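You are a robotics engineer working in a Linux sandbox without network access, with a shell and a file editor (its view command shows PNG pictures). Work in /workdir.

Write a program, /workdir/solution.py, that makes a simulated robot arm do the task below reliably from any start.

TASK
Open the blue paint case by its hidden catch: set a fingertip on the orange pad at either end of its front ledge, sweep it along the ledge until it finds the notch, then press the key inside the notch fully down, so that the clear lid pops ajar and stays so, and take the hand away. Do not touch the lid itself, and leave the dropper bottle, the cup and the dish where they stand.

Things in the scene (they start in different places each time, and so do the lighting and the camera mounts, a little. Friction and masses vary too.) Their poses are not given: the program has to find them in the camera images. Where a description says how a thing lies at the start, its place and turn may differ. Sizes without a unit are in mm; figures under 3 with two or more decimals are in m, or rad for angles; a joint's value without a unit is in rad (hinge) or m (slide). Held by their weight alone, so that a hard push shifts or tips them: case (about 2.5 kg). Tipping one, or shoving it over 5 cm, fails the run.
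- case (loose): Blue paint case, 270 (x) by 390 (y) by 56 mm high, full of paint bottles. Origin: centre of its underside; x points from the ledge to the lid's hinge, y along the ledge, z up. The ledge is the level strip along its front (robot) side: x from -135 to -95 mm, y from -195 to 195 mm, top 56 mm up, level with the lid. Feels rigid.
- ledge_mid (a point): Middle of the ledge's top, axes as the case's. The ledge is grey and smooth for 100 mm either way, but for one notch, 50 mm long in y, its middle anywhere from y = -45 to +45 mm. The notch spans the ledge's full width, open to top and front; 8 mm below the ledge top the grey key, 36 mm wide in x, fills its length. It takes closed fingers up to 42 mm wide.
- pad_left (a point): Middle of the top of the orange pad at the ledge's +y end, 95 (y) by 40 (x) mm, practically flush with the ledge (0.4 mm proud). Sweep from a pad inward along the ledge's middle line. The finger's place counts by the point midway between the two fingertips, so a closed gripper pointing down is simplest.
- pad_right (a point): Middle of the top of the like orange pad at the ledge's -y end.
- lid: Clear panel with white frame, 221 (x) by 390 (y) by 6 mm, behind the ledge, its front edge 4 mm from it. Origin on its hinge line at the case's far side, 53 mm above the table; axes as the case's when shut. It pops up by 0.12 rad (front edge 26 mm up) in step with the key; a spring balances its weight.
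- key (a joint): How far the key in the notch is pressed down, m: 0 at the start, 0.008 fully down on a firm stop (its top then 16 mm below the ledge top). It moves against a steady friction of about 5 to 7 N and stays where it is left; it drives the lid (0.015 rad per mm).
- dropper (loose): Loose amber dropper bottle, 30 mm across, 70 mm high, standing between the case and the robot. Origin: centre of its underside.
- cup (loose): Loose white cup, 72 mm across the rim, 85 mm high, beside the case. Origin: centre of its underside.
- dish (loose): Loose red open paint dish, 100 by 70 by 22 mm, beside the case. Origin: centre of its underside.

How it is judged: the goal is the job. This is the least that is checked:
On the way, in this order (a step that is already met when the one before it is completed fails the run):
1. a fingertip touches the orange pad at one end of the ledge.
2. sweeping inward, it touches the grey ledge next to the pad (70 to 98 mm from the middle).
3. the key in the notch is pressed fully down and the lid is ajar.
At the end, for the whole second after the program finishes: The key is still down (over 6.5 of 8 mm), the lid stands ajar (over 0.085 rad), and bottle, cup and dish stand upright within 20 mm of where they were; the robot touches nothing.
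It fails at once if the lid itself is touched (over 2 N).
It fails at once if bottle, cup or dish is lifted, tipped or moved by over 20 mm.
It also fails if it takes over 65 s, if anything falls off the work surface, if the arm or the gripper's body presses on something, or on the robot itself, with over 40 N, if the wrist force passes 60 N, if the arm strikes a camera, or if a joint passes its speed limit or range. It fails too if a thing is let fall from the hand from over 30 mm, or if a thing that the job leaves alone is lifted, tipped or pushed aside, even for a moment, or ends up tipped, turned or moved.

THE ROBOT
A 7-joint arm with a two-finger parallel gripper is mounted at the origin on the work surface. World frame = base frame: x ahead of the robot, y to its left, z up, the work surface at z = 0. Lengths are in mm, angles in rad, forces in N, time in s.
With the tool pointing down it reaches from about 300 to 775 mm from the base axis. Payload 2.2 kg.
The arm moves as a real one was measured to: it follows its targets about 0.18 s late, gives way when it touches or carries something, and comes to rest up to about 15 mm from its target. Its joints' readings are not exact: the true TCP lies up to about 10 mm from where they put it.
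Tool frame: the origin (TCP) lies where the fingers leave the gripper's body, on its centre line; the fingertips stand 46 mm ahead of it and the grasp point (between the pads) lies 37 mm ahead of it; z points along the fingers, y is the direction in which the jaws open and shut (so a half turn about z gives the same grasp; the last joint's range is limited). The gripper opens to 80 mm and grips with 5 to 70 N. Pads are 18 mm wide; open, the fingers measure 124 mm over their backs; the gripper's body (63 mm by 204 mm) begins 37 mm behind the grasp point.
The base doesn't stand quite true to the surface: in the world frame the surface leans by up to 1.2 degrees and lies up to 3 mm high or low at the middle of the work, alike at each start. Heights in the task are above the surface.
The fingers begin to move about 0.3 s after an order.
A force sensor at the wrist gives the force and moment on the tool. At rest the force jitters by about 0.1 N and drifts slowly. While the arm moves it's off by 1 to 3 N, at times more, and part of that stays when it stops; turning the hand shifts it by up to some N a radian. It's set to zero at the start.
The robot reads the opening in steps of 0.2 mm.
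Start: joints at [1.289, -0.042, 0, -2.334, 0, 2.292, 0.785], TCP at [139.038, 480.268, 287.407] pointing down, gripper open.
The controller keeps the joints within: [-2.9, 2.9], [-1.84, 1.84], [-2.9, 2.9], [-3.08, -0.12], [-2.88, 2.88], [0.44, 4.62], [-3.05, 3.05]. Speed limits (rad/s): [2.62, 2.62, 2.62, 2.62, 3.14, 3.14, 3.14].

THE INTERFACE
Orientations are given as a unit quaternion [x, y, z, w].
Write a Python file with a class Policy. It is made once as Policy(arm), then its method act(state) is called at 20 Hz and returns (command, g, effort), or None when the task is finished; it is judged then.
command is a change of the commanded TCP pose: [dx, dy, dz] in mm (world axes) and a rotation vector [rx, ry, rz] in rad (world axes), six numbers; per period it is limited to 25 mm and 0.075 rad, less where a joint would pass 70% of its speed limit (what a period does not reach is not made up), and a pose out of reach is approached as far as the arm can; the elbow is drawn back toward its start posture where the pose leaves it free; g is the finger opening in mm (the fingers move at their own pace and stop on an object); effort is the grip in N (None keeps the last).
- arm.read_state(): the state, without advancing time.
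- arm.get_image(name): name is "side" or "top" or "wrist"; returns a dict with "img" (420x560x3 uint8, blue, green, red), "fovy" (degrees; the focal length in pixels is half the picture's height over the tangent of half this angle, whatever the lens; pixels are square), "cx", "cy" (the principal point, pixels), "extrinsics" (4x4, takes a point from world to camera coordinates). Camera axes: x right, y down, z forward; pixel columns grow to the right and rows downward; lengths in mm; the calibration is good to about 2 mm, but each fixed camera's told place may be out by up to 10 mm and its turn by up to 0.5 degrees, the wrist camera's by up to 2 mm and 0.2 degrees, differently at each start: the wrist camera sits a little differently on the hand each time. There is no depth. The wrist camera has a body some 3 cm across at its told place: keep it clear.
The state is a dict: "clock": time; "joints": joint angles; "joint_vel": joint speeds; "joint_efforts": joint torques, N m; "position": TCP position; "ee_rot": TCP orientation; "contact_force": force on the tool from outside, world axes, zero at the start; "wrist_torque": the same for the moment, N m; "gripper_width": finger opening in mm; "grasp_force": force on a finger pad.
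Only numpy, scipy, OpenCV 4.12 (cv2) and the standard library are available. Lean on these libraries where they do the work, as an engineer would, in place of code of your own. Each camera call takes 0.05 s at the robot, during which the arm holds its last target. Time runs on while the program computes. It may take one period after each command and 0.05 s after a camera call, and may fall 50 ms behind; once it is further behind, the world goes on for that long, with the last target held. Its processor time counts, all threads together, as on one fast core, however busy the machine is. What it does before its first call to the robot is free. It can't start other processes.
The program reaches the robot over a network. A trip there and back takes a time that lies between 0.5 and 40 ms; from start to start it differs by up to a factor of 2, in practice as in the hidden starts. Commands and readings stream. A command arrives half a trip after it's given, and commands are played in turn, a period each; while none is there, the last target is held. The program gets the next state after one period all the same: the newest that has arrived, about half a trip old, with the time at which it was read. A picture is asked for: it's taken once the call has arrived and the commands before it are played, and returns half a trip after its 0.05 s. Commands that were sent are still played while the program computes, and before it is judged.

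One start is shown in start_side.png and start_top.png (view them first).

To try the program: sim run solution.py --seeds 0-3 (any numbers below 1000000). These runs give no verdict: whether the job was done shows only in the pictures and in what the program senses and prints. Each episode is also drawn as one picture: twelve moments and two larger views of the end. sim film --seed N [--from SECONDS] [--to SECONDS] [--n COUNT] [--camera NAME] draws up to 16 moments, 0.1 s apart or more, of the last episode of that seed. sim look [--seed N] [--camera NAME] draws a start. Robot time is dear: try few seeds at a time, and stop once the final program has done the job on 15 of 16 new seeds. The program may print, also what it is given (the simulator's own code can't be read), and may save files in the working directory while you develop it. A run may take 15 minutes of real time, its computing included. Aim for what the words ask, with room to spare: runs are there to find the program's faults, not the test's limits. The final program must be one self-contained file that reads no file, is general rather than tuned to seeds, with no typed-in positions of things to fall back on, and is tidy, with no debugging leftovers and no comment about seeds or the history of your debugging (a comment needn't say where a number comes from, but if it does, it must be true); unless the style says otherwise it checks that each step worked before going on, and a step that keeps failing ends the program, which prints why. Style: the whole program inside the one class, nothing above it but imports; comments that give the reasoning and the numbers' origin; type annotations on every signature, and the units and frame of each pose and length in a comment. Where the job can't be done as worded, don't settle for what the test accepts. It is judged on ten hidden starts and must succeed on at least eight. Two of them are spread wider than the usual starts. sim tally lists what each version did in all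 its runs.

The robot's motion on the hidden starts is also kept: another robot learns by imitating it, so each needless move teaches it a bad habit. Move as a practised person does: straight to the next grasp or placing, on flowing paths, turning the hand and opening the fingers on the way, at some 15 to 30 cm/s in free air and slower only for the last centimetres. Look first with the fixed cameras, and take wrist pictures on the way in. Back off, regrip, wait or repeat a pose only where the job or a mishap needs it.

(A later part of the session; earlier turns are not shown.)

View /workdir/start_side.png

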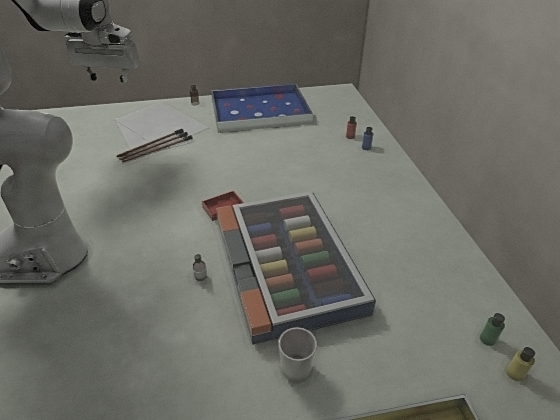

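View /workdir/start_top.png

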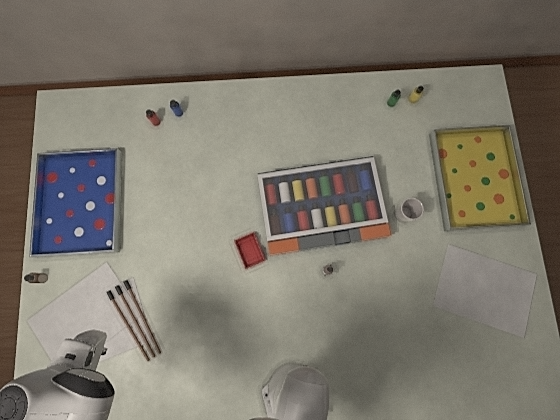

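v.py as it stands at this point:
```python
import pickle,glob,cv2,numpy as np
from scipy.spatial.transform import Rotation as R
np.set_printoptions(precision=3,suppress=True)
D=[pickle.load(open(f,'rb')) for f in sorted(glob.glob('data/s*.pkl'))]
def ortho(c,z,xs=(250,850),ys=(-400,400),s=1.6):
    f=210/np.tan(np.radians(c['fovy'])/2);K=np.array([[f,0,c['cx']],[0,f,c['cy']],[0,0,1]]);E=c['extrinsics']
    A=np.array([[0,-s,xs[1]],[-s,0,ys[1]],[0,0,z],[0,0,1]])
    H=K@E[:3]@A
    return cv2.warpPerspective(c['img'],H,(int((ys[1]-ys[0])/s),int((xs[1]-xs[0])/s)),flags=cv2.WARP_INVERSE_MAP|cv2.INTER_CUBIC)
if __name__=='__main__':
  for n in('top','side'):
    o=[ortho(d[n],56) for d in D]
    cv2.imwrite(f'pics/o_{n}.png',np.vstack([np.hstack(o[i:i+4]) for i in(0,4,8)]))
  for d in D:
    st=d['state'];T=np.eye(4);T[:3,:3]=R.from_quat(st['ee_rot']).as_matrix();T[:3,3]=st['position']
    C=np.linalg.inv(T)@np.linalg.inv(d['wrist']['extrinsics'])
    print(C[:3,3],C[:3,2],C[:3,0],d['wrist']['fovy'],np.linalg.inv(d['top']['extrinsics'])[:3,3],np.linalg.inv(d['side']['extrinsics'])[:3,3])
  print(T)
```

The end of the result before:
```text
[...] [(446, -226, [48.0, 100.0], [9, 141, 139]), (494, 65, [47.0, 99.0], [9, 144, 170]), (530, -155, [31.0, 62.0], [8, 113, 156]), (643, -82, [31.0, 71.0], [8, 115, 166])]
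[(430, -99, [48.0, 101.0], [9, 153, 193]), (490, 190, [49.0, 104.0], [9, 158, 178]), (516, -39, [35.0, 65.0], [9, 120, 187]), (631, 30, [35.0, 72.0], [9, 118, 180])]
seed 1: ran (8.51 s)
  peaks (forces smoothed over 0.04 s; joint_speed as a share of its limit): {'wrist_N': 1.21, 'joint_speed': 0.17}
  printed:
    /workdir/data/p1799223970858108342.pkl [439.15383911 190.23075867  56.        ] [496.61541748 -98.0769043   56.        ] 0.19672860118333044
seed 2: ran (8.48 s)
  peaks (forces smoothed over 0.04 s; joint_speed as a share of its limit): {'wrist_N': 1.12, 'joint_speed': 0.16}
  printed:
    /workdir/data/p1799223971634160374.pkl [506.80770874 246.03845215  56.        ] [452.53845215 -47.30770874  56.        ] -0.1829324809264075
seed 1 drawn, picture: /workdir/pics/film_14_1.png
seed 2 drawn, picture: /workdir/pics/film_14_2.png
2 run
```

```bash
cd /workdir; python3 -c "import matplotlib; print(matplotlib.__version__)"; cat > a.py <<'E'
from v import *
rows=[]
for f in sorted(glob.glob('data/p*.pkl')):
    log,pics,a,b=pickle.load(open(f,'rb'))
    rows+= [np.hstack([p[0]['img'] for p in pics[:3]]),np.hstack([p[0]['img'] for p in pics[3:]])]
    for st,p,q in log[::3]:
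        print('%.2f'%st['clock'],p.round(1),(st['position']-p).round(1),np.degrees((R.from_quat(st['ee_rot'])*R.from_quat(q).inv()).as_rotvec()).round(2),st['contact_force'].round(1),st['gripper_width'])
    for c,s0,s1 in pics:
      for st in (s0,s1):
        T=np.eye(4);T[:3,:3]=R.from_quat(st['ee_rot']).as_matrix();T[:3,3]=st['position']
        print(st['clock'],(np.linalg.inv(T)@np.linalg.inv(c['extrinsics']))[:3,3],c.keys())
cv2.imwrite('pics/w.png',np.vstack(rows))
E
python3 a.py
```

View /workdir/pics/w.png

View /workdir/pics/film_14_1.png

```text
0.00 [139.4 479.5 285.9] [-0.5  0.5 -0. ] [-0.01  0.01  0.09] [0. 0. 0.] 80.608
0.21 [146.5 472.  286.1] [-7.6  8.  -0.2] [-0.16  0.17  1.39] [-0.1  0.  -0. ] 80.608
0.36 [161.  456.8 286.5] [-20.6  22.3  -1.2] [-0.53  0.53  3.87] [-0.7  0.3  0.3] 80.608
0.51 [181.5 435.2 286.5] [-31.6  37.5  -4.3] [-1.33  1.19  6.41] [-0.9  1.8  0.9] 71.21900000000001
0.66 [206.5 408.9 285.9] [-37.5  49.1  -6. ] [-1.8  1.9  8.2] [-0.2  0.7 -1. ] 56.563
0.81 [234.3 379.7 284.2] [-40.   55.7  -4.3] [-1.99  2.2   9.5 ] [-0.1 -0.   0.4] 41.449
0.96 [263.5 349.  280.9] [-41.2  58.   -0.8] [-2.06  2.3  10.44] [ 1.1 -0.1 -0.9] 26.564
1.11 [292.6 318.3 275.7] [-41.   57.1   3. ] [-2.04  2.33 11.02] [-1.6  0.3 -0.6] 11.45
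1.26 [320.4 289.1 268.4] [-39.6  53.7   6.8] [-1.95  2.33 11.23] [-0.4  0.9 -0.2] 0.916
1.41 [346.  262.2 258.9] [-37.   48.8  10.7] [-1.78  2.28 11.09] [ 0.7  0.1 -0.1] 0.458
1.56 [368.6 238.5 247.2] [-34.5  42.1  16. ] [-1.46  2.12 10.59] [-1.2 -0.1 -0. ] 0.458
1.71 [387.8 218.4 233.6] [-32.5  34.2  23.4] [-0.92  1.81  9.73] [-1.8 -1.1 -0.7] 0.458
1.93 [403.3 202.2 218.5] [-22.3  19.4  23.2] [-0.43  1.28  6.81] [ 0.5 -1.3  0.3] 0.458
2.08 [415.3 189.8 202.4] [-23.7  20.2  28.1] [-0.56  1.19  6.63] [-0.5  0.4  0.1] 0.458
2.23 [423.9 180.9 185.8] [-21.2  16.2  30.8] [-0.61  0.73  5.23] [ 0.9  0.8 -0.2] 0.458
2.44 [429.6 175.  169.8] [-16.3   6.2  24. ] [-0.59  0.46  2.39] [-1.9 -0.8 -0.2] 0.458
2.59 [433.  171.5 155. ] [-15.8   4.5  26.4] [-0.31  0.37  0.65] [-1.3  0.7  0.1] 0.458
2.81 [434.7 169.8 142.4] [-11.9   0.3  19.1] [-0.2   0.32 -0.44] [-1.6 -0.3  0.6] 0.458
2.96 [435.3 169.2 133. ] [-10.2  -0.9  17.2] [-0.39  0.42 -0.57] [-2.4 -0.4 -0. ] 0.458
3.11 [435.4 169.1 127.4] [-9.1 -1.  13.6] [-0.39  0.42 -0.57] [-1.1 -0.5 -0.3] 0.458
3.33 [435.4 169.1 126.3] [-8.4 -1.4  4. ] [-0.49  0.48 -0.55] [-1.6  0.1 -0.5] 0.458
3.48 [435.4 169.1 126.3] [-7.9 -1.2  1.1] [-0.54  0.54 -0.54] [-1.2 -0.1 -0.2] 0.458
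3.62 [435.4 169.1 126.3] [-7.5 -0.9  0.9] [-0.48  0.54 -0.54] [-1.3 -0.  -0.3] 0.458
3.77 [435.4 169.1 126.3] [-7.2 -0.8  1. ] [-0.42  0.54 -0.57] [-1.3  0.  -0.1] 0.458
3.92 [435.4 169.1 126.3] [-7.2 -0.8  1. ] [-0.37  0.56 -0.59] [-1.4 -0.1 -0.2] 0.458
4.08 [435.4 169.1 126.3] [-7.2 -0.8  0.9] [-0.33  0.58 -0.61] [-1.4  0.1 -0.3] 0.458
4.22 [435.4 169.1 126.3] [-7.2 -0.8  0.9] [-0.28  0.6  -0.64] [-1.4  0.  -0.3] 0.458
4.44 [436.6 163.2 126.3] [-8.4  5.1  0.8] [-0.22  0.63 -0.66] [-1.5 -0.  -0.1] 0.458
4.59 [438.4 154.4 126.3] [-9.8 13.   0.8] [-0.18  0.66 -0.79] [-1.6  0.2  0. ] 0.458
4.74 [440.1 145.6 126.3] [-9.1 15.6  0.7] [-0.2   0.66 -0.9 ] [-0.9  0.3 -0. ] 0.458
4.89 [441.9 136.7 126.3] [-7.3 14.7  0.7] [-0.3   0.63 -0.91] [-1.2 -0.1 -0.5] 0.458
5.04 [443.6 127.9 126.3] [-5.9 14.2  0.6] [-0.4   0.61 -0.85] [-2.   0.   0.1] 0.458
5.19 [445.4 119.1 126.3] [-4.9 14.6  0.6] [-0.48  0.6  -0.73] [-1.4 -0.1  0.6] 0.458
5.34 [447.2 110.3 126.3] [-4.2 15.   0.5] [-0.55  0.59 -0.62] [-1.9 -0.4 -0.2] 0.458
5.49 [448.9 101.4 126.3] [-3.6 15.2  0.4] [-0.55  0.61 -0.58] [-1.2  0.  -0.2] 0.458
5.64 [450.7  92.6 126.3] [-3.2 15.3  0.4] [-0.53  0.62 -0.57] [-0.8  0.2 -0.4] 0.458
5.79 [452.4  83.8 126.3] [-2.9 15.4  0.3] [-0.51  0.64 -0.56] [-1.5  0.2 -0.5] 0.458
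5.94 [454.2  74.9 126.3] [-2.9 15.4  0.2] [-0.48  0.66 -0.56] [-1.8  0.2 -0.4] 0.458
6.09 [456.   66.1 126.3] [-3.  15.4  0.2] [-0.46  0.67 -0.56] [-1.3  0.4  0.1] 0.458
6.24 [457.7  57.3 126.3] [-3.3 15.4  0.1] [-0.43  0.69 -0.55] [-1.6  0.7  0.4] 0.458
6.39 [458.9  51.4 126.3] [-3.2 12.4  0. ] [-0.41  0.7  -0.55] [-1.7  0.5 -0.2] 0.458
6.54 [458.9  51.4 126.3] [-2.1  3.8 -0. ] [-0.4   0.69 -0.55] [-1.5  0.  -0.1] 0.458
6.69 [458.9  51.4 126.3] [-1.6 -0.2 -0. ] [-0.41  0.69 -0.61] [-1.5 -0.4  0.3] 0.458
6.84 [458.9  51.4 126.3] [-1.7  0.9 -0. ] [-0.37  0.69 -0.49] [-1.5  0.3 -0.6] 0.458
6.99 [458.9  51.4 126.3] [-1.9  1.9 -0.1] [-0.34  0.7  -0.37] [-1.3  0.1 -0.2] 0.458
1.7583 [ 66.944  28.588 -45.595] dict_keys(['img', 'fovy', 'cx', 'cy', 'extrinsics'])
1.825 [ 65.994  13.085 -49.987] dict_keys(['img', 'fovy', 'cx', 'cy', 'extrinsics'])
2.225 [ 67.043  26.672 -44.853] dict_keys(['img', 'fovy', 'cx', 'cy', 'extrinsics'])
2.2917 [ 66.218  18.519 -52.093] dict_keys(['img', 'fovy', 'cx', 'cy', 'extrinsics'])
2.6917 [ 66.873  25.16  -45.026] dict_keys(['img', 'fovy', 'cx', 'cy', 'extrinsics'])
2.7583 [ 66.682  22.93  -51.403] dict_keys(['img', 'fovy', 'cx', 'cy', 'extrinsics'])
3.1583 [ 66.741  24.617 -45.674] dict_keys(['img', 'fovy', 'cx', 'cy', 'extrinsics'])
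3.225 [ 67.098  24.501 -49.249] dict_keys(['img', 'fovy', 'cx', 'cy', 'extrinsics'])
4.325 [ 66.829  24.566 -46.613] dict_keys(['img', 'fovy', 'cx', 'cy', 'extrinsics'])
4.3917 [ 66.815  24.568 -46.614] dict_keys(['img', 'fovy', 'cx', 'cy', 'extrinsics'])
7.1417 [ 66.79   24.618 -46.575] dict_keys(['img', 'fovy', 'cx', 'cy', 'extrinsics'])
7.2 [ 66.845  24.496 -46.615] dict_keys(['img', 'fovy', 'cx', 'cy', 'extrinsics'])
0.00 [139.5 479.6 285.9] [-0.6  0.4 -0. ] [-0.01  0.01  0.12] [0. 0. 0.] 80.608
0.21 [148.  473.5 286.2] [-9.   6.5 -0.2] [-0.12  0.21  1.87] [-0.  0. -0.] 80.608
0.36 [165.4 461.  286.5] [-24.2  18.   -0.9] [-0.42  0.63  5.19] [-1.3  0.1 -0.1] 80.608
0.51 [189.9 443.3 286.5] [-37.   30.   -3.3] [-1.01  1.35  8.26] [-0.4 -0.6 -0.3] 70.532
0.66 [219.8 421.9 285.9] [-44.3  39.3  -5.1] [-1.45  2.08 10.45] [-0.5  2.   0. ] 55.647000000000006
0.81 [253.2 398.  284.2] [-47.9  44.3  -4. ] [-1.63  2.33 12.14] [0.3 0.2 2.4] 40.762
0.96 [288.2 373.  280.9] [-49.8  45.7  -0.8] [-1.66  2.43 13.36] [-0.3  0.1  2.1] 25.648
1.11 [323.2 348.2 275.7] [-50.1  44.5   2.9] [-1.6   2.46 14.12] [ 0.3 -0.1  1.8] 10.763
1.26 [356.6 324.5 268.4] [-49.1  41.3   7.2] [-1.47  2.44 14.41] [-1.  -1.8 -0.9] 0.687
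1.41 [387.5 302.8 258.9] [-48.1  35.4  14.3] [-1.12  2.3  14.22] [ 0.6 -2.6 -1.7] 0.458
1.56 [414.8 283.7 247.2] [-45.9  29.2  20.7] [-0.75  2.1  13.55] [-0.1  1.1 -0.3] 0.458
1.71 [438.  267.6 233.6] [-44.   22.6  23. ] [-0.44  1.96 12.41] [ 1.1 -1.1 -1.2] 0.458
1.93 [456.8 254.6 218.5] [-32.7  10.7  18.8] [-0.24  1.66  8.66] [-1.6 -1.4  0.1] 0.458
2.08 [471.2 244.6 202.3] [-33.3  12.3  24.5] [-0.31  1.61  8.22] [ 0.1 -0.2 -0.7] 0.458
2.23 [481.6 237.4 185.8] [-29.1   9.8  28.2] [-0.29  1.22  6.13] [-0.6  1.  -0.4] 0.458
2.44 [488.6 232.6 169.8] [-19.5   2.7  22.5] [-0.63  0.76  2.75] [-1.4 -0.6 -0.1] 0.458
2.59 [492.7 229.8 155. ] [-16.5   1.1  24.9] [-0.81  0.48  1.69] [-0.4  0.1  0.5] 0.458
2.81 [494.7 228.4 142.4] [-11.1  -3.1  17.1] [-0.93  0.31  0.8 ] [-1.3 -0.6 -1.2] 0.458
2.96 [495.4 227.9 133. ] [-9.5 -3.6 15.4] [-1.06  0.36  0.64] [-0.7 -0.6  0.1] 0.458
3.11 [495.5 227.8 127.4] [-8.6 -3.5 12. ] [-1.05  0.36  0.65] [-0.4 -0.   0. ] 0.458
3.32 [495.5 227.8 126.3] [-7.8 -3.7  3.1] [-1.1   0.41  0.73] [-0.3 -0.8 -0. ] 0.458
3.47 [495.5 227.8 126.3] [-7.4 -3.6  0.4] [-1.11  0.46  0.75] [-0.7 -0.3 -0. ] 0.458
3.62 [495.5 227.8 126.3] [-7.  -3.2  0.3] [-1.03  0.46  0.75] [-0.7 -0.4  0.3] 0.458
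3.77 [495.5 227.8 126.3] [-6.8 -3.   0.5] [-0.96  0.47  0.72] [-0.8 -0.3  0.2] 0.458
3.92 [495.5 227.8 126.3] [-6.7 -3.   0.4] [-0.9  0.5  0.7] [-0.7 -0.3  0.2] 0.458
4.07 [495.5 227.8 126.3] [-6.7 -2.9  0.3] [-0.84  0.53  0.68] [-0.3 -0.5  0.1] 0.458
4.22 [495.5 227.8 126.3] [-6.7 -2.8  0.2] [-0.78  0.56  0.66] [-0.4 -0.2  0.1] 0.458
4.42 [494.4 221.9 126.3] [-5.6  3.1  0.1] [-0.71  0.6   0.64] [-0.7 -0.4  0.4] 0.458
4.58 [492.8 213.  126.3] [-3.5 11.   0.1] [-0.68  0.61  0.51] [-0.5  0.4  0.3] 0.458
4.72 [491.2 204.2 126.3] [ 0.4 14.8  0.1] [-0.65  0.61 -0.09] [-0.1 -0.2  0.6] 0.458
4.88 [489.5 195.3 126.3] [ 3.7 15.8 -1.2] [-0.59  0.57 -0.87] [ 0.1 -0.4  0.3] 0.458
5.03 [487.9 186.5 126.3] [ 5.1 16.1 -3.9] [-0.61  0.56 -1.25] [-0.7 -0.3 -0.5] 0.458
5.17 [486.2 177.6 126.3] [ 6.1 16.4 -6.6] [-0.67  0.6  -1.34] [-0.7 -0.4 -0.6] 0.458
5.33 [484.6 168.8 126.3] [ 6.7 16.5 -8. ] [-0.7   0.63 -1.36] [-0.1  0.2 -0.5] 0.458
5.47 [483.  159.9 126.3] [ 7.  16.5 -7.9] [-0.69  0.64 -1.36] [-0.5 -0.5 -0.3] 0.458
5.62 [481.3 151.1 126.3] [ 7.1 16.4 -7.5] [-0.67  0.65 -1.37] [-0.7  0.   0.3] 0.458
5.78 [479.7 142.2 126.3] [ 7.  16.3 -7.3] [-0.65  0.67 -1.37] [-0.5 -0.6  0.6] 0.458
5.92 [478.1 133.4 126.3] [ 6.9 16.2 -7.2] [-0.62  0.69 -1.36] [-1.1 -0.9  0.3] 0.458
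6.08 [476.4 124.5 126.3] [ 6.9 16.2 -7.3] [-0.6   0.71 -1.36] [-1.3 -0.2  0.7] 0.458
6.22 [474.8 115.7 126.3] [ 6.9 16.1 -7.3] [-0.59  0.73 -1.35] [-0.7 -0.2  0. ] 0.458
6.38 [473.7 109.8 126.3] [ 6.3 13.1 -7.2] [-0.58  0.75 -1.34] [-0.6  0.3 -0.3] 0.458
6.53 [473.7 109.8 126.3] [ 4.7  4.5 -7.1] [-0.56  0.76 -1.34] [-0.1 -1.2 -0.4] 0.458
6.67 [473.7 109.8 126.3] [ 3.8  0.9 -6.8] [-0.54  0.77 -1.38] [-0.7 -0.5 -0.3] 0.458
6.83 [473.7 109.8 126.3] [ 3.3  1.9 -6.5] [-0.49  0.77 -1.26] [-0.2 -0.2  0.2] 0.458
6.97 [473.7 109.8 126.3] [ 3.1  2.8 -6.5] [-0.47  0.77 -1.14] [-0.7 -0.3 -0. ] 0.458
1.7583 [ 67.491  26.325 -45.741] dict_keys(['img', 'fovy', 'cx', 'cy', 'extrinsics'])
1.825 [ 61.511  13.115 -52.529] dict_keys(['img', 'fovy', 'cx', 'cy', 'extrinsics'])
2.225 [ 67.393  25.304 -45.689] dict_keys(['img', 'fovy', 'cx', 'cy', 'extrinsics'])
2.2917 [ 62.803  19.745 -53.157] dict_keys(['img', 'fovy', 'cx', 'cy', 'extrinsics'])
2.6917 [ 67.005  24.771 -45.793] dict_keys(['img', 'fovy', 'cx', 'cy', 'extrinsics'])
2.7583 [ 65.894  23.404 -52.506] dict_keys(['img', 'fovy', 'cx', 'cy', 'extrinsics'])
3.1583 [ 66.786  24.548 -46.147] dict_keys(['img', 'fovy', 'cx', 'cy', 'extrinsics'])
3.2167 [ 67.065  24.598 -49.208] dict_keys(['img', 'fovy', 'cx', 'cy', 'extrinsics'])
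4.3167 [ 66.812  24.591 -46.57 ] dict_keys(['img', 'fovy', 'cx', 'cy', 'extrinsics'])
4.375 [ 66.829  24.58  -46.647] dict_keys(['img', 'fovy', 'cx', 'cy', 'extrinsics'])
7.125 [ 66.82   24.579 -46.578] dict_keys(['img', 'fovy', 'cx', 'cy', 'extrinsics'])
7.1833 [ 66.788  24.512 -46.605] dict_keys(['img', 'fovy', 'cx', 'cy', 'extrinsics'])
Traceback (most recent call last):
  File "<string>", line 1, in <module>
    import matplotlib; print(matplotlib.__version__)
    ^^^^^^^^^^^^^^^^^
ModuleNotFoundError: No module named 'matplotlib'
```

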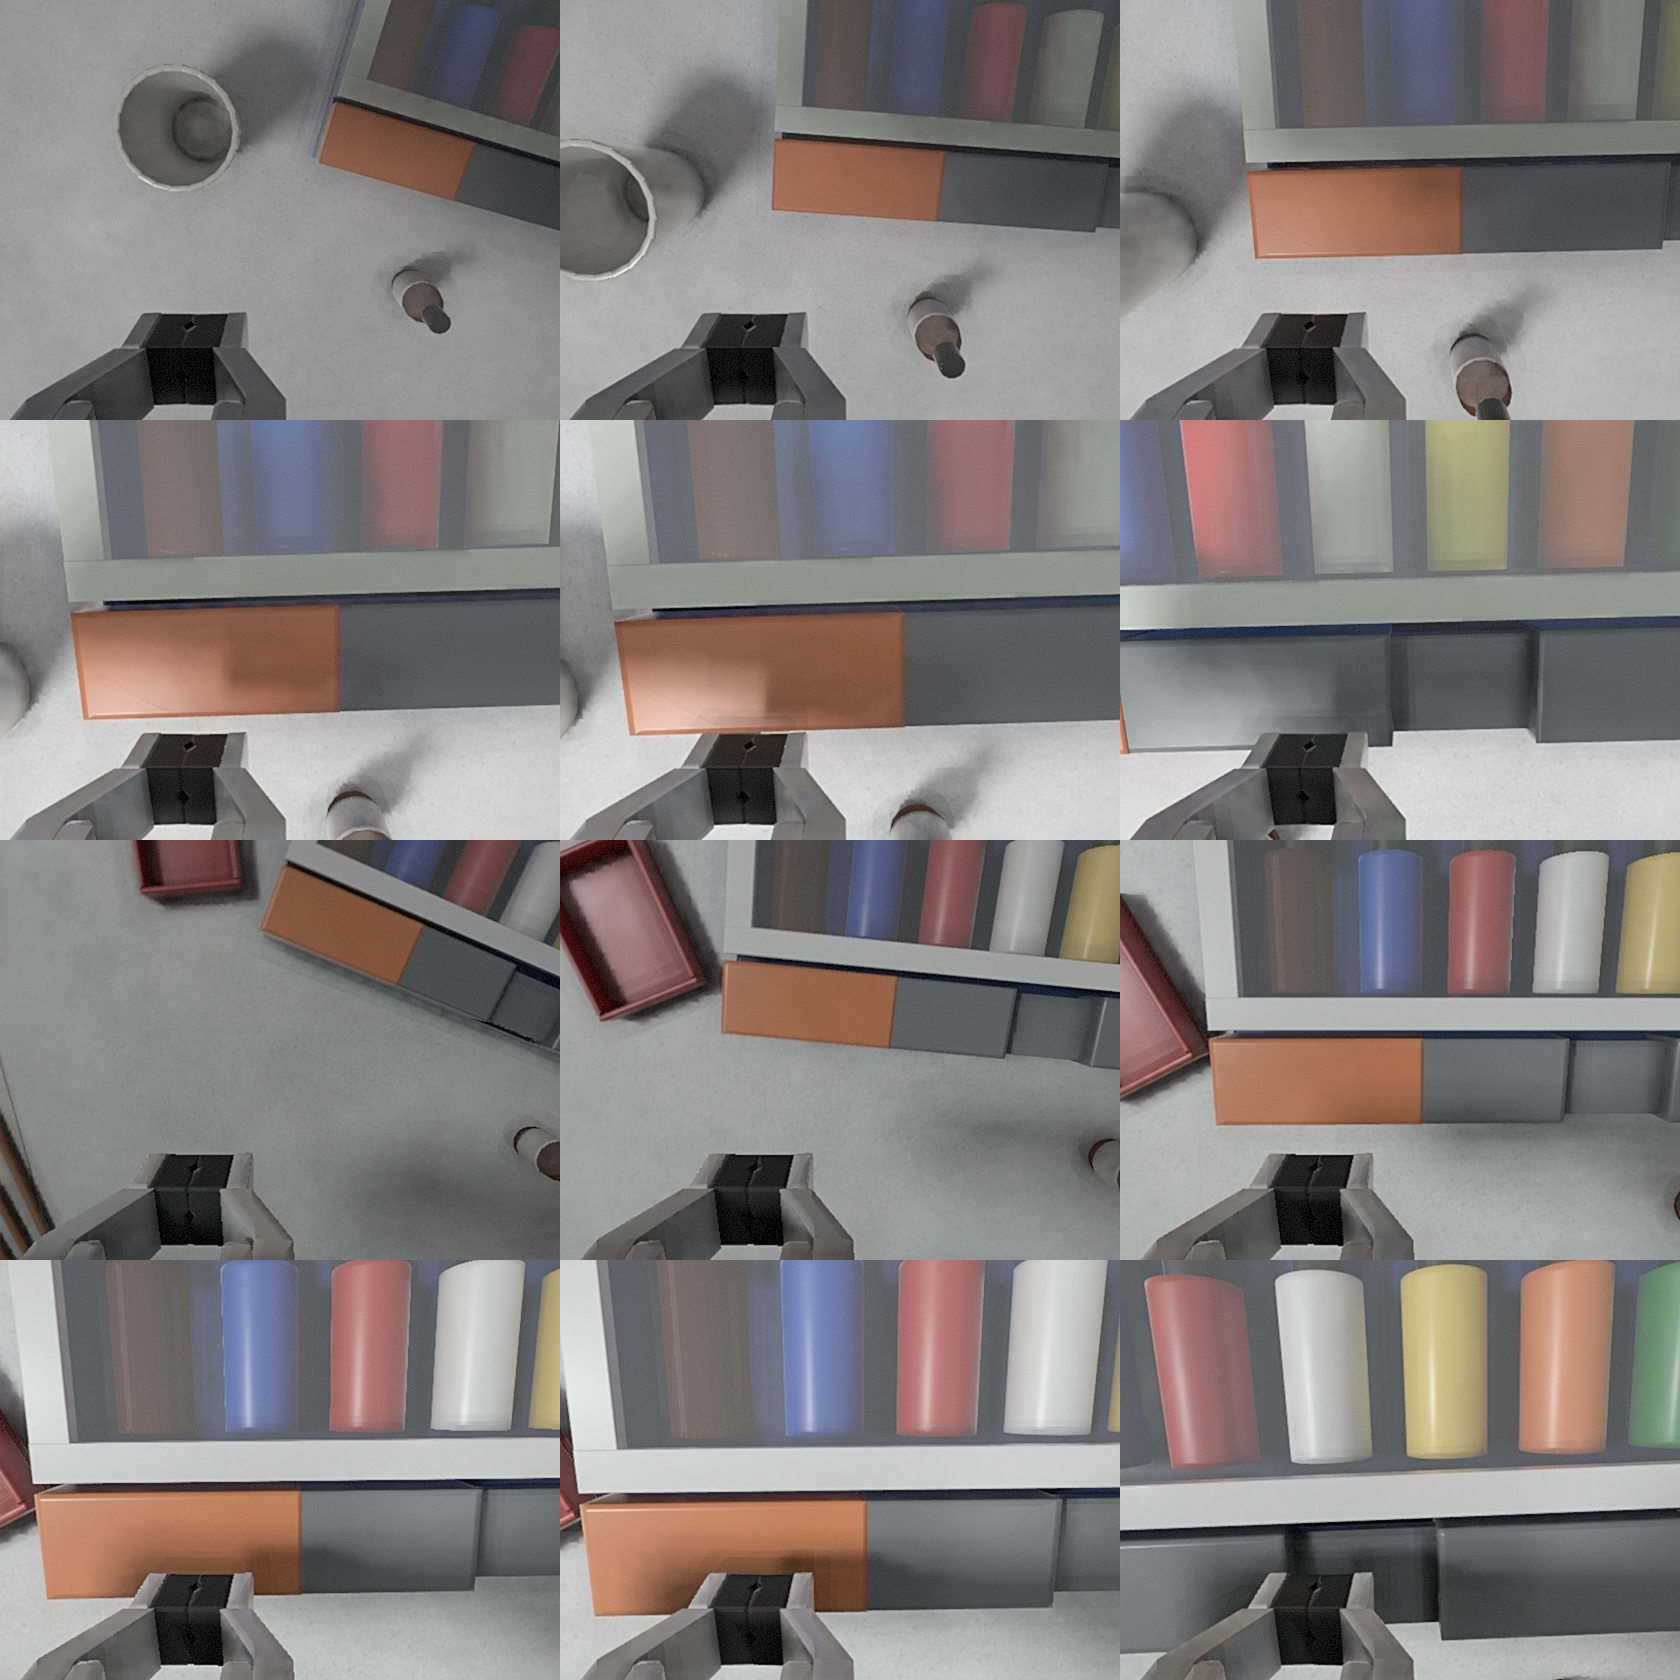

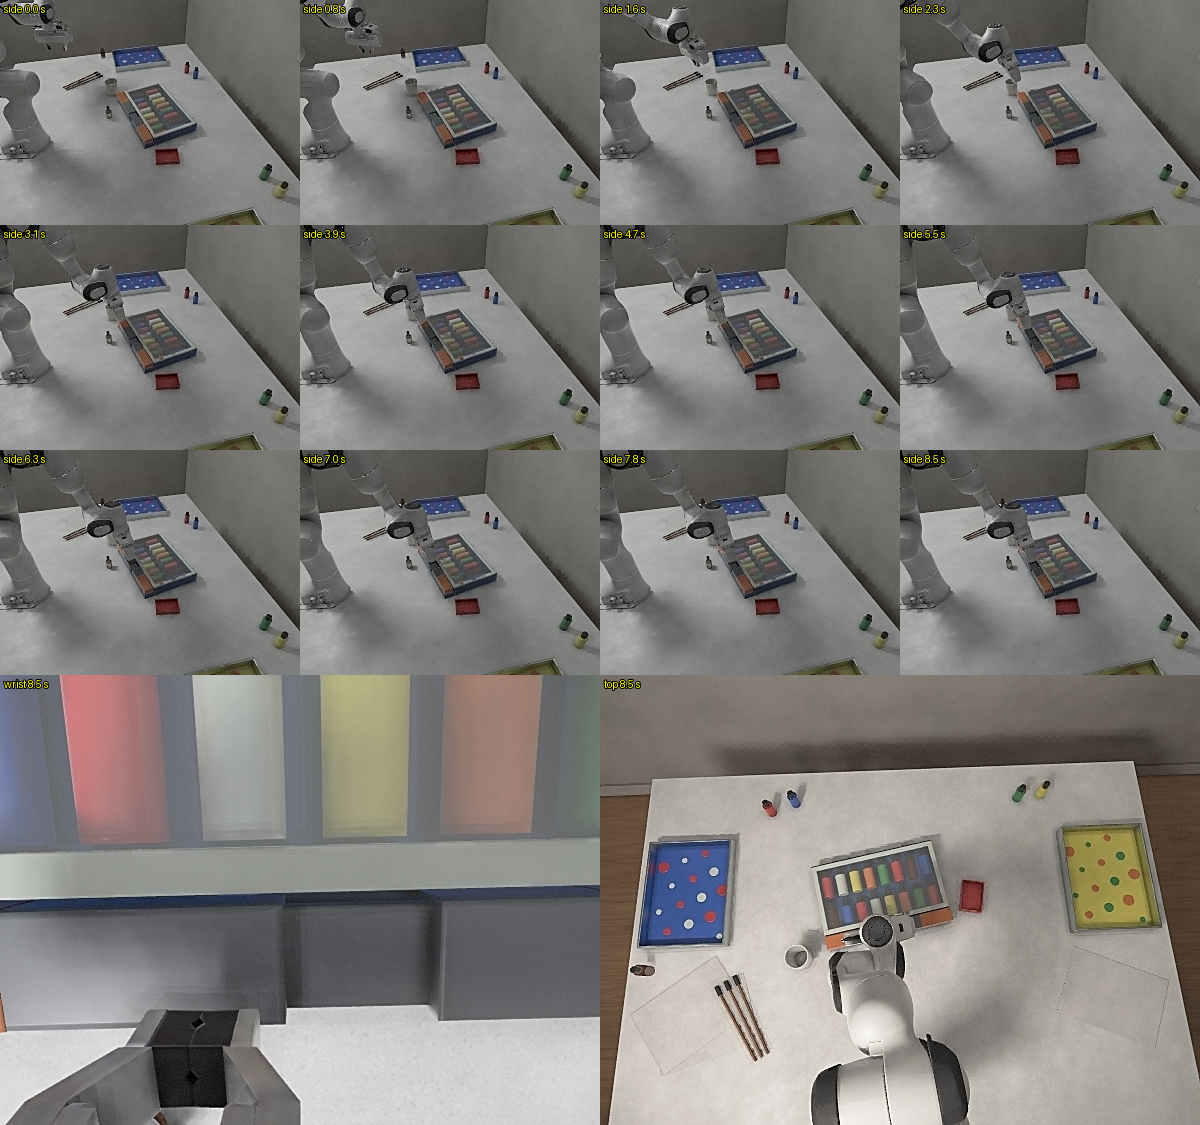

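```bash
cd /workdir; cat > b.py <<'E'
from v import *
import time
for f in sorted(glob.glob('data/p*.pkl')):
    log,pics,a,b=pickle.load(open(f,'rb'))
    print('top',a,np.degrees(np.arctan2(b[0]-a[0],a[1]-b[1])))
    for c,s0,s1 in pics[:5]:
      for th in (45,60,75):
        t=time.process_time()
        o=ortho(c,56,(a[0]-100,a[0]+100),(a[1]-100,a[1]+100),.5)
        hsv=cv2.cvtColor(cv2.GaussianBlur(o,(0,0),1),cv2.COLOR_BGR2HSV)
        m=cv2.morphologyEx(cv2.inRange(hsv,(5,th,40),(18,255,255)),cv2.MORPH_OPEN,np.ones((7,7)))
        k=max(cv2.findContours(m,0,1)[0],key=cv2.contourArea)
        (u,v),(w,h),an=cv2.minAreaRect(k)
        if w<h: w,h,an=h,w,an-90
        p=np.array([a[0]+100-v/2,a[1]+100-u/2,56]);cam=np.linalg.inv(c['extrinsics'])[:3,3];s=190/w
        M=cv2.moments(cv2.convexHull(k));am=np.degrees(.5*np.arctan2(2*M['mu11'],M['mu20']-M['mu02']))
        print(th,'h',cam[2].round(),(cam+s*(p-cam)).round(1),round(w/2,1),round(h/2,1),round(-an,2),round(-am,2),'fill %.2f'%(cv2.contourArea(k)/w/h),'minS',hsv[int(v)-30:int(v)+30,int(u)-70:int(u)+70,1].min(),'%.0fms'%(1e3*(time.process_time()-t)))
E
python3 b.py
```

```text
top [439.154 190.231  56.   ] 11.271718557317207
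45 h 308.0 [452.7 178.7  69.6] 100.4 42.6 12.09 12.2 fill 0.97 minS 39 29ms
60 h 308.0 [453.2 177.9  67.2] 99.4 42.2 12.2 12.13 fill 0.97 minS 34 16ms
75 h 308.0 [453.6 177.1  64.7] 98.4 41.9 12.17 12.13 fill 0.97 minS 34 17ms
45 h 271.0 [453.2 175.9  65.8] 99.5 44.8 12.38 12.35 fill 0.94 minS 24 18ms
60 h 271.0 [453.2 175.8  64.5] 98.9 44.2 12.37 12.39 fill 0.94 minS 24 14ms
75 h 271.0 [453.  175.7  63. ] 98.2 43.5 12.34 12.47 fill 0.95 minS 22 14ms
45 h 228.0 [451.5 175.2  65.1] 100.3 42.9 12.17 12.03 fill 0.96 minS 52 16ms
60 h 228.0 [451.5 175.4  64.1] 99.7 42.7 12.17 12.15 fill 0.96 minS 52 16ms
75 h 228.0 [451.3 175.4  63.2] 99.1 42.1 12.09 12.22 fill 0.96 minS 52 16ms
45 h 194.0 [451.  175.1  64.1] 100.9 42.7 12.09 12.22 fill 0.97 minS 32 15ms
60 h 194.0 [450.8 175.2  63.4] 100.4 42.2 12.2 12.32 fill 0.97 minS 39 15ms
75 h 194.0 [450.7 175.3  62.8] 99.9 41.9 12.3 9.1 fill 0.88 minS 39 7ms
45 h 184.0 [447.9 174.5  63.8] 101.2 49.1 11.91 12.13 fill 0.87 minS 1 5ms
60 h 184.0 [449.6 175.   63.1] 100.6 44.8 12.05 12.4 fill 0.89 minS 9 5ms
75 h 184.0 [449.7 175.1  62.6] 100.2 44.0 12.29 9.62 fill 0.81 minS 9 5ms
top [506.808 246.038  56.   ] -10.481259092940583
45 h 306.0 [501.8 238.2  66.6] 99.2 43.6 -9.88 -9.94 fill 0.98 minS 109 6ms
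60 h 306.0 [502.3 237.8  64.6] 98.4 43.1 -9.88 -9.97 fill 0.98 minS 109 5ms
75 h 306.0 [502.7 237.5  62.8] 97.7 42.7 -9.88 -9.95 fill 0.98 minS 113 5ms
45 h 269.0 [501.2 237.5  66.9] 100.1 42.1 -9.66 -9.84 fill 0.97 minS 89 5ms
60 h 269.0 [501.3 237.7  66.3] 99.8 41.8 -9.57 -9.8 fill 0.97 minS 82 5ms
75 h 269.0 [501.4 237.8  65.4] 99.4 41.5 -9.57 -9.7 fill 0.96 minS 82 5ms
45 h 227.0 [501.2 237.   65.8] 100.8 43.2 -9.46 -10.04 fill 0.95 minS 105 5ms
60 h 227.0 [500.9 237.2  65. ] 100.3 42.3 -9.46 -9.85 fill 0.96 minS 105 5ms
75 h 227.0 [500.8 237.5  64.6] 100.0 42.0 -9.53 -9.79 fill 0.96 minS 105 5ms
45 h 194.0 [500.7 237.3  64.3] 101.1 43.6 -9.28 -9.71 fill 0.88 minS 3 4ms
60 h 194.0 [500.6 237.5  64.1] 101.0 43.1 -9.29 -9.58 fill 0.88 minS 3 4ms
75 h 194.0 [500.3 237.7  63.2] 100.2 42.8 -9.34 -9.61 fill 0.88 minS 3 4ms
45 h 184.0 [500.8 237.2  64.4] 101.7 44.0 -9.23 -9.57 fill 0.82 minS 0 4ms
60 h 184.0 [500.5 237.4  63.8] 101.2 43.4 -9.24 -9.46 fill 0.82 minS 0 4ms
75 h 184.0 [500.4 237.6  63.3] 100.8 43.1 -9.3 -9.41 fill 0.82 minS 0 4ms
```

```bash
cd /workdir; cat > solution.py <<'E'
from collections.abc import Generator, Iterator
from itertools import permutations
from typing import Any

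import cv2
import numpy as np
from scipy.spatial.transform import Rotation


class Policy:
    """Opens the paint case: land on the left pad, sweep to the notch, press the key, leave.

    A fixed camera finds the ledge, the wrist camera refines it on the way down, and the
    notch and the key's stop are found by touch. The left (+y) pad is used because the
    hand starts on that side.

    Units are mm, rad, N and s. Points are in the world frame unless said otherwise.
    "Tip" is the point midway between the fingertips. "Ledge y" is the place along the
    ledge in the case's frame: 0 at its middle, positive toward the left pad.
    Each step is a generator that yields one command per period and raises Mishap if its
    check fails.
    """

    Command = tuple[np.ndarray, float, float]

    class Mishap(Exception):
        """A step did not work; the message says why."""

    # Figures from the task description.
    PERIOD = 0.05  # s
    TIP = np.array([0.0, 0.0, 46.0])  # mm, tool frame
    LEDGE_TOP = 56.0  # mm above the table
    PAD_LENGTH, PAD_WIDTH = 95.0, 40.0  # mm, along the case's y and x
    PAD_Y = 147.5  # mm, ledge y of the pad's middle
    NOTCH_LENGTH = 50.0  # mm, along the ledge
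    NOTCH_RANGE = 45.0  # mm, largest |ledge y| of the notch's middle
    KEY_DOWN = 16.0  # mm from the ledge's top down to the fully pressed key

    # The jaws lie along the ledge. Upright, the gripper's body would clear the popped lid
    # by only 4 mm (46 mm fingers - 16 mm notch - 26 mm pop). Leaning it toward the robot
    # makes that 9 mm, and over the pad it still passes 11 mm above the cup's rim.
    LEAN = 0.17  # rad, about the ledge's y
    FINGERS = 28.0  # mm over both closed fingertips, read off a wrist picture
    GRIP = 20.0  # N, keeps the fingers shut against the drag of the sweep
    LANDING_Y = 132.0  # mm, ledge y: fingers well on the pad, body drawn in from the cup
    UP = np.array([0.0, 0.0, 1.0])

    FLY_SPEED, FLY_ACCEL, FLY_BRAKE = 280.0, 700.0, 350.0  # mm/s, mm/s^2, mm/s^2
    LAND_SPEED = 25.0  # mm/s, soft enough for a rigid ledge
    SWEEP_SPEED, SEARCH_SPEED = 80.0, 45.0  # mm/s, before and where the notch can be
    TOUCH_FORCE = 3.5  # N, above the sensor's 1 to 3 N error in motion
    SWEEP_FORCE = 5.0  # N, keeps contact, yet drags far less than the case's 25 N weight
    PRESS_FORCE = 16.0  # N, over twice the key's friction
    FORCE_LIMIT = 35.0  # N, only a collision gives this; the wrist may take 60

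    # Joint friction holds the arm some 7 mm off its target, to a side that changes with
    # the direction of travel, so the tip is servoed onto the path, allowing for the lag.
    LAG = 0.2  # s, the arm's 0.18 s plus the network
    PATH_P, PATH_I = 0.5, 3.0  # mm per mm, and mm/s per mm
    FORCE_I = 4.0  # mm/s of target height per N of force error
    ATTEMPTS = 3

    def __init__(self, arm: Any) -> None:
        self.arm = arm
        self.script = self._job()
        self.state: dict[str, Any] = {}
        self.pad = np.zeros(3)  # mm, middle of the left pad's top
        self.case = Rotation.identity()  # case axes to world axes
        self.target = np.zeros(3)  # mm, TCP position last commanded
        self.turn = Rotation.identity()  # tool axes to world axes, last commanded
        self.trail: list[np.ndarray] = []  # clock (s) and wanted tip (mm) of recent periods
        self.trim = np.zeros(3)  # mm, the servo's integral, added to the wanted tip
        self.force_zero = np.zeros(3)  # N, the sensor's reading just before landing

    def act(self, state: dict[str, Any]) -> Command | None:
        self.state = state
        return next(self.script, None)

    # ---- The job ----

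    def _job(self) -> Iterator[Command]:
        self.target = np.array(self.state["position"], float)
        self.turn = Rotation.from_quat(self.state["ee_rot"])
        self.trail = [np.r_[self.state["clock"], self._tip()]]
        if not any(self._find_ledge(name) for name in ("top", "side") * self.ATTEMPTS):
            print("Giving up: no fixed camera shows the two orange pads.")
            return
        for attempt in range(1, self.ATTEMPTS + 1):
            try:
                yield from self._fly_to_pad()
                yield from self._land()
                key = yield from self._sweep()
                yield from self._press(key)
            except self.Mishap as mishap:
                print(f"Attempt {attempt} failed: {mishap}.")
                yield from self._withdraw()
            else:
                yield from self._withdraw()
                print("Done: the key went down to its stop and the hand is away.")
                return
        print(f"Giving up after {self.ATTEMPTS} failed attempts.")

    def _fly_to_pad(self) -> Iterator[Command]:
        """Fly one arc to just over the pad, turning, closing and looking on the way."""
        clearance = 8.0  # mm over the pad, for the wrist camera's error in height
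        start, start_turn = self.trail[-1][1:], self.turn
        end = self._on_ledge(self.LANDING_Y) + clearance * self.UP
        # A quadratic Bezier curve that starts level and ends straight down stays high
        # over the cup and the dropper.
        corner = np.r_[end[:2], start[2]]
        u = np.linspace(0.0, 1.0, 200)[:, None]
        path = (1 - u) ** 2 * start + 2 * u * (1 - u) * corner + u**2 * end
        arc = np.r_[0.0, np.cumsum(np.linalg.norm(np.diff(path, axis=0), axis=1))]

        # mm of path left at each wrist picture: the first leaves time to take out the fixed
        # camera's error, the second is close, but before the fingers cover the pad.
        looks, seen = [115.0, 40.0], False
        shift = np.zeros(3)  # mm, the pictures' correction, eased in
        forces = []
        for gone in self._pace(arc[-1], self.LAND_SPEED):
            if looks and arc[-1] - gone < looks[0]:
                looks.pop(0)
                seen |= self._refine_pad()
                if not looks and not seen:
                    raise self.Mishap("the wrist camera does not show the pad")
            shift += 0.25 * (self._on_ledge(self.LANDING_Y) + clearance * self.UP - end - shift)
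            # The turn is over at 80% of the way, so the pictures look along the ledge.
            share = 0.5 - 0.5 * np.cos(np.pi * min(1.0, gone / (0.8 * arc[-1])))
            working = self.case * Rotation.from_euler("xy", [np.pi, -self.LEAN])
            turn = Rotation.from_rotvec(share * (working * start_turn.inv()).as_rotvec())
            tip = np.array([np.interp(gone, arc, axis) for axis in path.T])
            yield self._follow(tip + shift, turn * start_turn)
            self._check_collision()
            forces.append(self.state["contact_force"])
        self.force_zero = np.median(forces[-8:], axis=0)
        if self.state["gripper_width"] > 4.0:
            raise self.Mishap("the fingers did not close")

    def _land(self) -> Iterator[Command]:
        """Go on down until the pad pushes back."""
        tip = self.trail[-1][1:].copy()
        while self._force()[2] < self.TOUCH_FORCE:
            if tip[2] < self.pad[2] - 20.0:
                raise self.Mishap("nothing was felt at the pad's height")
            tip[2] -= self.LAND_SPEED * self.PERIOD
            yield self._follow(tip)
        x, y, z = self.case.inv().apply(self._tip() - self.pad)  # mm, case axes
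        if abs(x) > 10.0 or abs(y) > 35.0 or abs(z) > 10.0:
            raise self.Mishap("the fingers landed off the pad's middle line")

    def _sweep(self) -> Generator[Command, None, np.ndarray]:
        """Slide inward under a light push until the fingers drop.

        Returns the middle of the notch at the height of the ledge's top (mm, world).
        """
        play = (self.NOTCH_LENGTH - self.FINGERS) / 2  # mm each way, fingers in the notch
        height = self.trail[-1][3]  # mm; from here on the force servo sets the real one
        level = self._tip()[2]  # mm, the tip's height while it rides on the ledge
        y, speed = self.LANDING_Y, 0.0
        edge_y = last_y = self._ledge_y()
        while level - self._tip()[2] < 3.0:  # mm: well over the ripple, under the 8 mm step
            if y < -self.NOTCH_RANGE - 30.0:
                raise self.Mishap("the sweep found no notch")
            near = y < self.NOTCH_RANGE + play + 5.0
            wanted = self.SEARCH_SPEED if near else self.SWEEP_SPEED
            speed += np.clip(wanted - speed, -12.0, 12.0)
            y -= speed * self.PERIOD
            yield self._follow(np.r_[self._on_ledge(y)[:2], height], push=self.SWEEP_FORCE)
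            self._check_collision()
            # The level follows slopes of up to twice the table's 1.2 degrees, but no step.
            now_y, now_z = self._ledge_y(), self._tip()[2]
            slope = 0.04 * abs(now_y - last_y)
            level += np.clip(now_z - level, -slope, slope)
            last_y = now_y
            if level - now_z < 0.7:
                edge_y = now_y
        if abs(edge_y - play) > self.NOTCH_RANGE + 15.0:
            raise self.Mishap("the fingers dropped where the notch cannot be")
        return np.r_[self._on_ledge(edge_y - play)[:2], level]

    def _press(self, key: np.ndarray) -> Iterator[Command]:
        """Push down at key (mm, world, at the ledge's top) until the stop holds firm."""
        tip = np.r_[key[:2], self.trail[-1][3]]
        depths = []  # mm below the ledge's top
        for _ in range(round(4.0 / self.PERIOD)):
            yield self._follow(tip, push=self.PRESS_FORCE)
            self._check_collision()
            depths.append(key[2] - self._tip()[2])
            firm = self._force()[2] > 0.8 * self.PRESS_FORCE
            still = len(depths) >= 4 and np.ptp(depths[-4:]) < 0.3
            if firm and still and depths[-1] > self.KEY_DOWN - 1.5:
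                return
        raise self.Mishap(f"the press stopped {depths[-1]:.1f} mm down, short of the stop")

    def _withdraw(self) -> Iterator[Command]:
        """Lift off, slanting toward the robot, away from the lid's raised edge."""
        start = self._tip()
        way = self.case.apply([-30.0, 0.0, 100.0])  # mm, given in case axes
        length = float(np.linalg.norm(way))
        # The path restarts from where the tip really is, with the push taken off.
        self.trail = [np.r_[self.state["clock"], start]]
        self.trim[2] = 0.0
        for gone in self._pace(length, 0.0):
            yield self._follow(start + way * gone / length)
        for _ in range(round(self.LAG / self.PERIOD)):
            yield self._follow(start + way)

    # ---- Seeing ----

    def _find_ledge(self, camera: str) -> bool:
        """Set the pad and the case's axes from the two pads in a fixed camera's picture."""
        picture = self.arm.get_image(camera)
        # A 1100 mm square ahead of the base covers all that the arm can reach there.
        centre = np.array([550.0, 0.0, self.LEDGE_TOP])
        patches = self._orange_patches(picture, centre, 1100.0, 2.0)
        pairs = []
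        for (left, left_length, _), (right, right_length, _) in permutations(patches, 2):
            span = left - right
            gap = abs(np.linalg.norm(span) - 2 * self.PAD_Y)
            # The ledge faces the robot, so it runs more across than ahead.
            if gap < 20.0 and span[1] > abs(span[0]):
                misfit = gap + abs(left_length + right_length - 2 * self.PAD_LENGTH)
                pairs.append((misfit, left, np.arctan2(-span[0], span[1])))
        if not pairs:
            return False
        _, self.pad, yaw = min(pairs, key=lambda pair: pair[0])
        self.case = Rotation.from_euler("z", yaw)
        return True

    def _refine_pad(self) -> bool:
        """Place the pad anew from a wrist picture, which shares the joints' reading error."""
        picture = self.arm.get_image("wrist")
        eye = np.linalg.inv(picture["extrinsics"])[:3, 3]  # mm, the camera's place
        for middle, length, yaw in self._orange_patches(picture, self.pad, 200.0, 0.5):
            # A pad that looks too long is nearer the camera than supposed, in that ratio.
            pad = eye + (middle - eye) * self.PAD_LENGTH / length
            case = Rotation.from_euler("z", yaw)
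            # Bounds: the fixed camera's and the joints' stated errors, added up.
            if np.linalg.norm(pad - self.pad) < 45.0 and (case * self.case.inv()).magnitude() < 0.06:
                self.pad, self.case = pad, case
                return True
        return False

    def _orange_patches(
        self, picture: dict[str, Any], centre: np.ndarray, side: float, step: float
    ) -> list[tuple[np.ndarray, float, float]]:
        """Find whole, pad-shaped orange patches on the level plane through centre.

        Searches a square of side mm around centre (mm, world) at step mm per pixel. Gives
        each patch's middle (mm, world), length (mm) and the case yaw (rad) it implies.
        """
        image = picture["img"]
        rows, columns = image.shape[:2]
        focal = rows / 2 / np.tan(np.radians(picture["fovy"]) / 2)
        lens = np.array([[focal, 0, picture["cx"]], [0, focal, picture["cy"]], [0, 0, 1]])
        # Plan pixel to world point: columns run along -y, rows along -x.
        x, y, z = centre + [side / 2, side / 2, 0.0]
        to_world = np.array([[0, -step, x], [-step, 0, y], [0, 0, z], [0, 0, 1]])
        to_image = lens @ np.asarray(picture["extrinsics"])[:3] @ to_world
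        size = (round(side / step),) * 2
        plan = cv2.warpPerspective(
            image, to_image, size, flags=cv2.WARP_INVERSE_MAP | cv2.INTER_LINEAR
        )
        plan = cv2.GaussianBlur(plan, (0, 0), 1.0)
        # The pads measure hue 10 and saturation 150; the limits leave out the red dish and
        # the yellow paint. Red over blue leaves out dark pixels, whose hue is noise.
        mask = cv2.inRange(cv2.cvtColor(plan, cv2.COLOR_BGR2HSV), (5, 60, 0), (17, 255, 255))
        mask[cv2.subtract(plan[..., 2], plan[..., 0]) < 30] = 0
        mask = cv2.morphologyEx(mask, cv2.MORPH_OPEN, np.ones((5, 5), np.uint8))

        patches = []
        for outline in cv2.findContours(mask, cv2.RETR_EXTERNAL, cv2.CHAIN_APPROX_SIMPLE)[0]:
            # The enclosing rectangle is unharmed by glare that bleaches part of the pad.
            middle, (length, width), degrees = cv2.minAreaRect(outline)
            if length < width:
                length, width, degrees = width, length, degrees - 90.0
            # The orange paint bottles measure under 75 mm; a pad's sides add to its width.
            shaped = (
                0.87 < length * step / self.PAD_LENGTH < 1.25
                and 0.85 < width * step / self.PAD_WIDTH < 1.5
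            )
            pixels = cv2.perspectiveTransform(outline.astype(float), to_image)[:, 0]
            if shaped and (pixels > 3).all() and (pixels < [columns - 4, rows - 4]).all():
                point = (to_world @ np.r_[middle, 1.0])[:3]
                patches.append((point, length * step, -np.radians(degrees)))
        return patches

    # ---- Moving and feeling ----

    def _pace(self, length: float, end_speed: float) -> Iterator[float]:
        """Distance gone (mm) each period along length mm, from rest to end_speed mm/s."""
        gone = speed = 0.0
        while gone < length:
            braking = np.sqrt(end_speed**2 + 2 * self.FLY_BRAKE * (length - gone))
            braking = max(braking - self.FLY_BRAKE * self.PERIOD / 2, self.LAND_SPEED)
            speed = min(speed + self.FLY_ACCEL * self.PERIOD, self.FLY_SPEED, braking)
            gone = min(gone + speed * self.PERIOD, length)
            yield gone

    def _follow(
        self, tip: np.ndarray, turn: Rotation | None = None, push: float | None = None
    ) -> Command:
        """The command that steers the tip to tip (mm, world), with the fingers shut.

        turn is the tool's orientation in the world (None keeps it). With push (N) the
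        height is servoed to press down with that force instead.
        """
        turn = self.turn if turn is None else turn
        clock = self.state["clock"]
        self.trail = self.trail[-10:] + [np.r_[clock, tip]]
        times, *axes = np.transpose(self.trail)
        due = np.array([np.interp(clock - self.LAG, times, axis) for axis in axes])
        error = np.clip(due - self._tip(), -10.0, 10.0)
        rate = self.PATH_I * error
        if push is not None:
            error[2] = 0.0
            rate[2] = np.clip(self.FORCE_I * (self._force()[2] - push), -30.0, 30.0)
        self.trim += rate * self.PERIOD

        target = tip + self.trim + self.PATH_P * error - turn.apply(self.TIP)
        move = target - self.target
        spin = (turn * self.turn.inv()).as_rotvec()
        # Stay inside the limits of a period (25 mm, 0.075 rad): any excess would be lost.
        move *= 24.0 / max(np.linalg.norm(move), 24.0)
        spin *= 0.07 / max(np.linalg.norm(spin), 0.07)
        self.target = self.target + move
        self.turn = Rotation.from_rotvec(spin) * self.turn
        return np.r_[move, spin], 0.0, self.GRIP

    def _check_collision(self) -> None:
        if np.linalg.norm(self._force()) > self.FORCE_LIMIT:
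            raise self.Mishap("the hand ran into something")

    def _force(self) -> np.ndarray:
        """Force on the tool (N, world axes); z is positive when pushing down."""
        return np.asarray(self.state["contact_force"]) - self.force_zero

    def _tip(self) -> np.ndarray:
        """The tip as the joints read it (mm, world)."""
        return self.state["position"] + Rotation.from_quat(self.state["ee_rot"]).apply(self.TIP)

    def _ledge_y(self) -> float:
        """The tip's ledge y (mm)."""
        return self.PAD_Y + float(self.case.inv().apply(self._tip() - self.pad)[1])

    def _on_ledge(self, y: float) -> np.ndarray:
        """The point (mm, world) of the ledge's middle line at ledge y (mm)."""
        return self.pad + self.case.apply([0.0, y - self.PAD_Y, 0.0])
E
cat > devtail.py <<'E'

import pickle, time, sys
Base=Policy
class Policy(Base):
    def __init__(s,arm):
        s.L=[]; s.P=[]; s.ph='-'
        class A:
            def get_image(_,n):
                c=arm.get_image(n); s.P.append((n,s.state['clock'],c)); return c
        s.real=arm
        super().__init__(A())
    def _refine_pad(s):
        r=super()._refine_pad(); print('refine',r,s.pad.round(1),np.degrees(s.case.as_rotvec()[2]).round(2)); return r
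    def _find_ledge(s,n):
        r=super()._find_ledge(n); print('find',n,r,s.pad.round(1),np.degrees(s.case.as_rotvec()[2]).round(2)); return r
    def _withdraw(s):
        s.A=s.real.get_image('wrist'); yield from super()._withdraw()
    def act(s,st):
        c=super().act(st)
        g=s.script.gi_yieldfrom
        s.L.append(dict(t=st['clock'],ph=g.__name__ if g else '-',tip=s._tip(),ref=s.trail[-1][1:],F=s._force(),trim=s.trim.copy(),cmd=None if c is None else c[0],st=st))
        if c is None:
            n='/workdir/data/r%d.pkl'%time.time_ns(); print(n)
            pickle.dump(dict(L=s.L,P=s.P,A=getattr(s,'A',None),side=s.real.get_image('side'),wrist=s.real.get_image('wrist'),pad=s.pad,case=s.case),open(n,'wb'))
        return c
E
cat > show.py <<'E'
import pickle,sys,numpy as np
np.set_printoptions(precision=1,suppress=True,linewidth=200,formatter={'float':lambda x:'%6.1f'%x})
d=pickle.load(open(sys.argv[1],'rb'));I=d['case'].inv();o=np.array([0,147.5,0])
for i,l in enumerate(d['L']):
    if l['ph']=='_fly_to_pad' and l['t']<1.6 and i%4: continue
    print('%.2f %-6s'%(l['t'],l['ph'][1:7]),'tip',I.apply(l['tip']-d['pad'])+o,'ref',I.apply(l['ref']-d['pad'])+o,'F',I.apply(l['F']),'trim',I.apply(l['trim']))
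E
cat solution.py devtail.py > dev.py; sim run dev.py --seeds 1-2 | tee out.txt; for f in $(grep -o '/workdir/data/r.*pkl' out.txt); do python3 show.py $f; done
```

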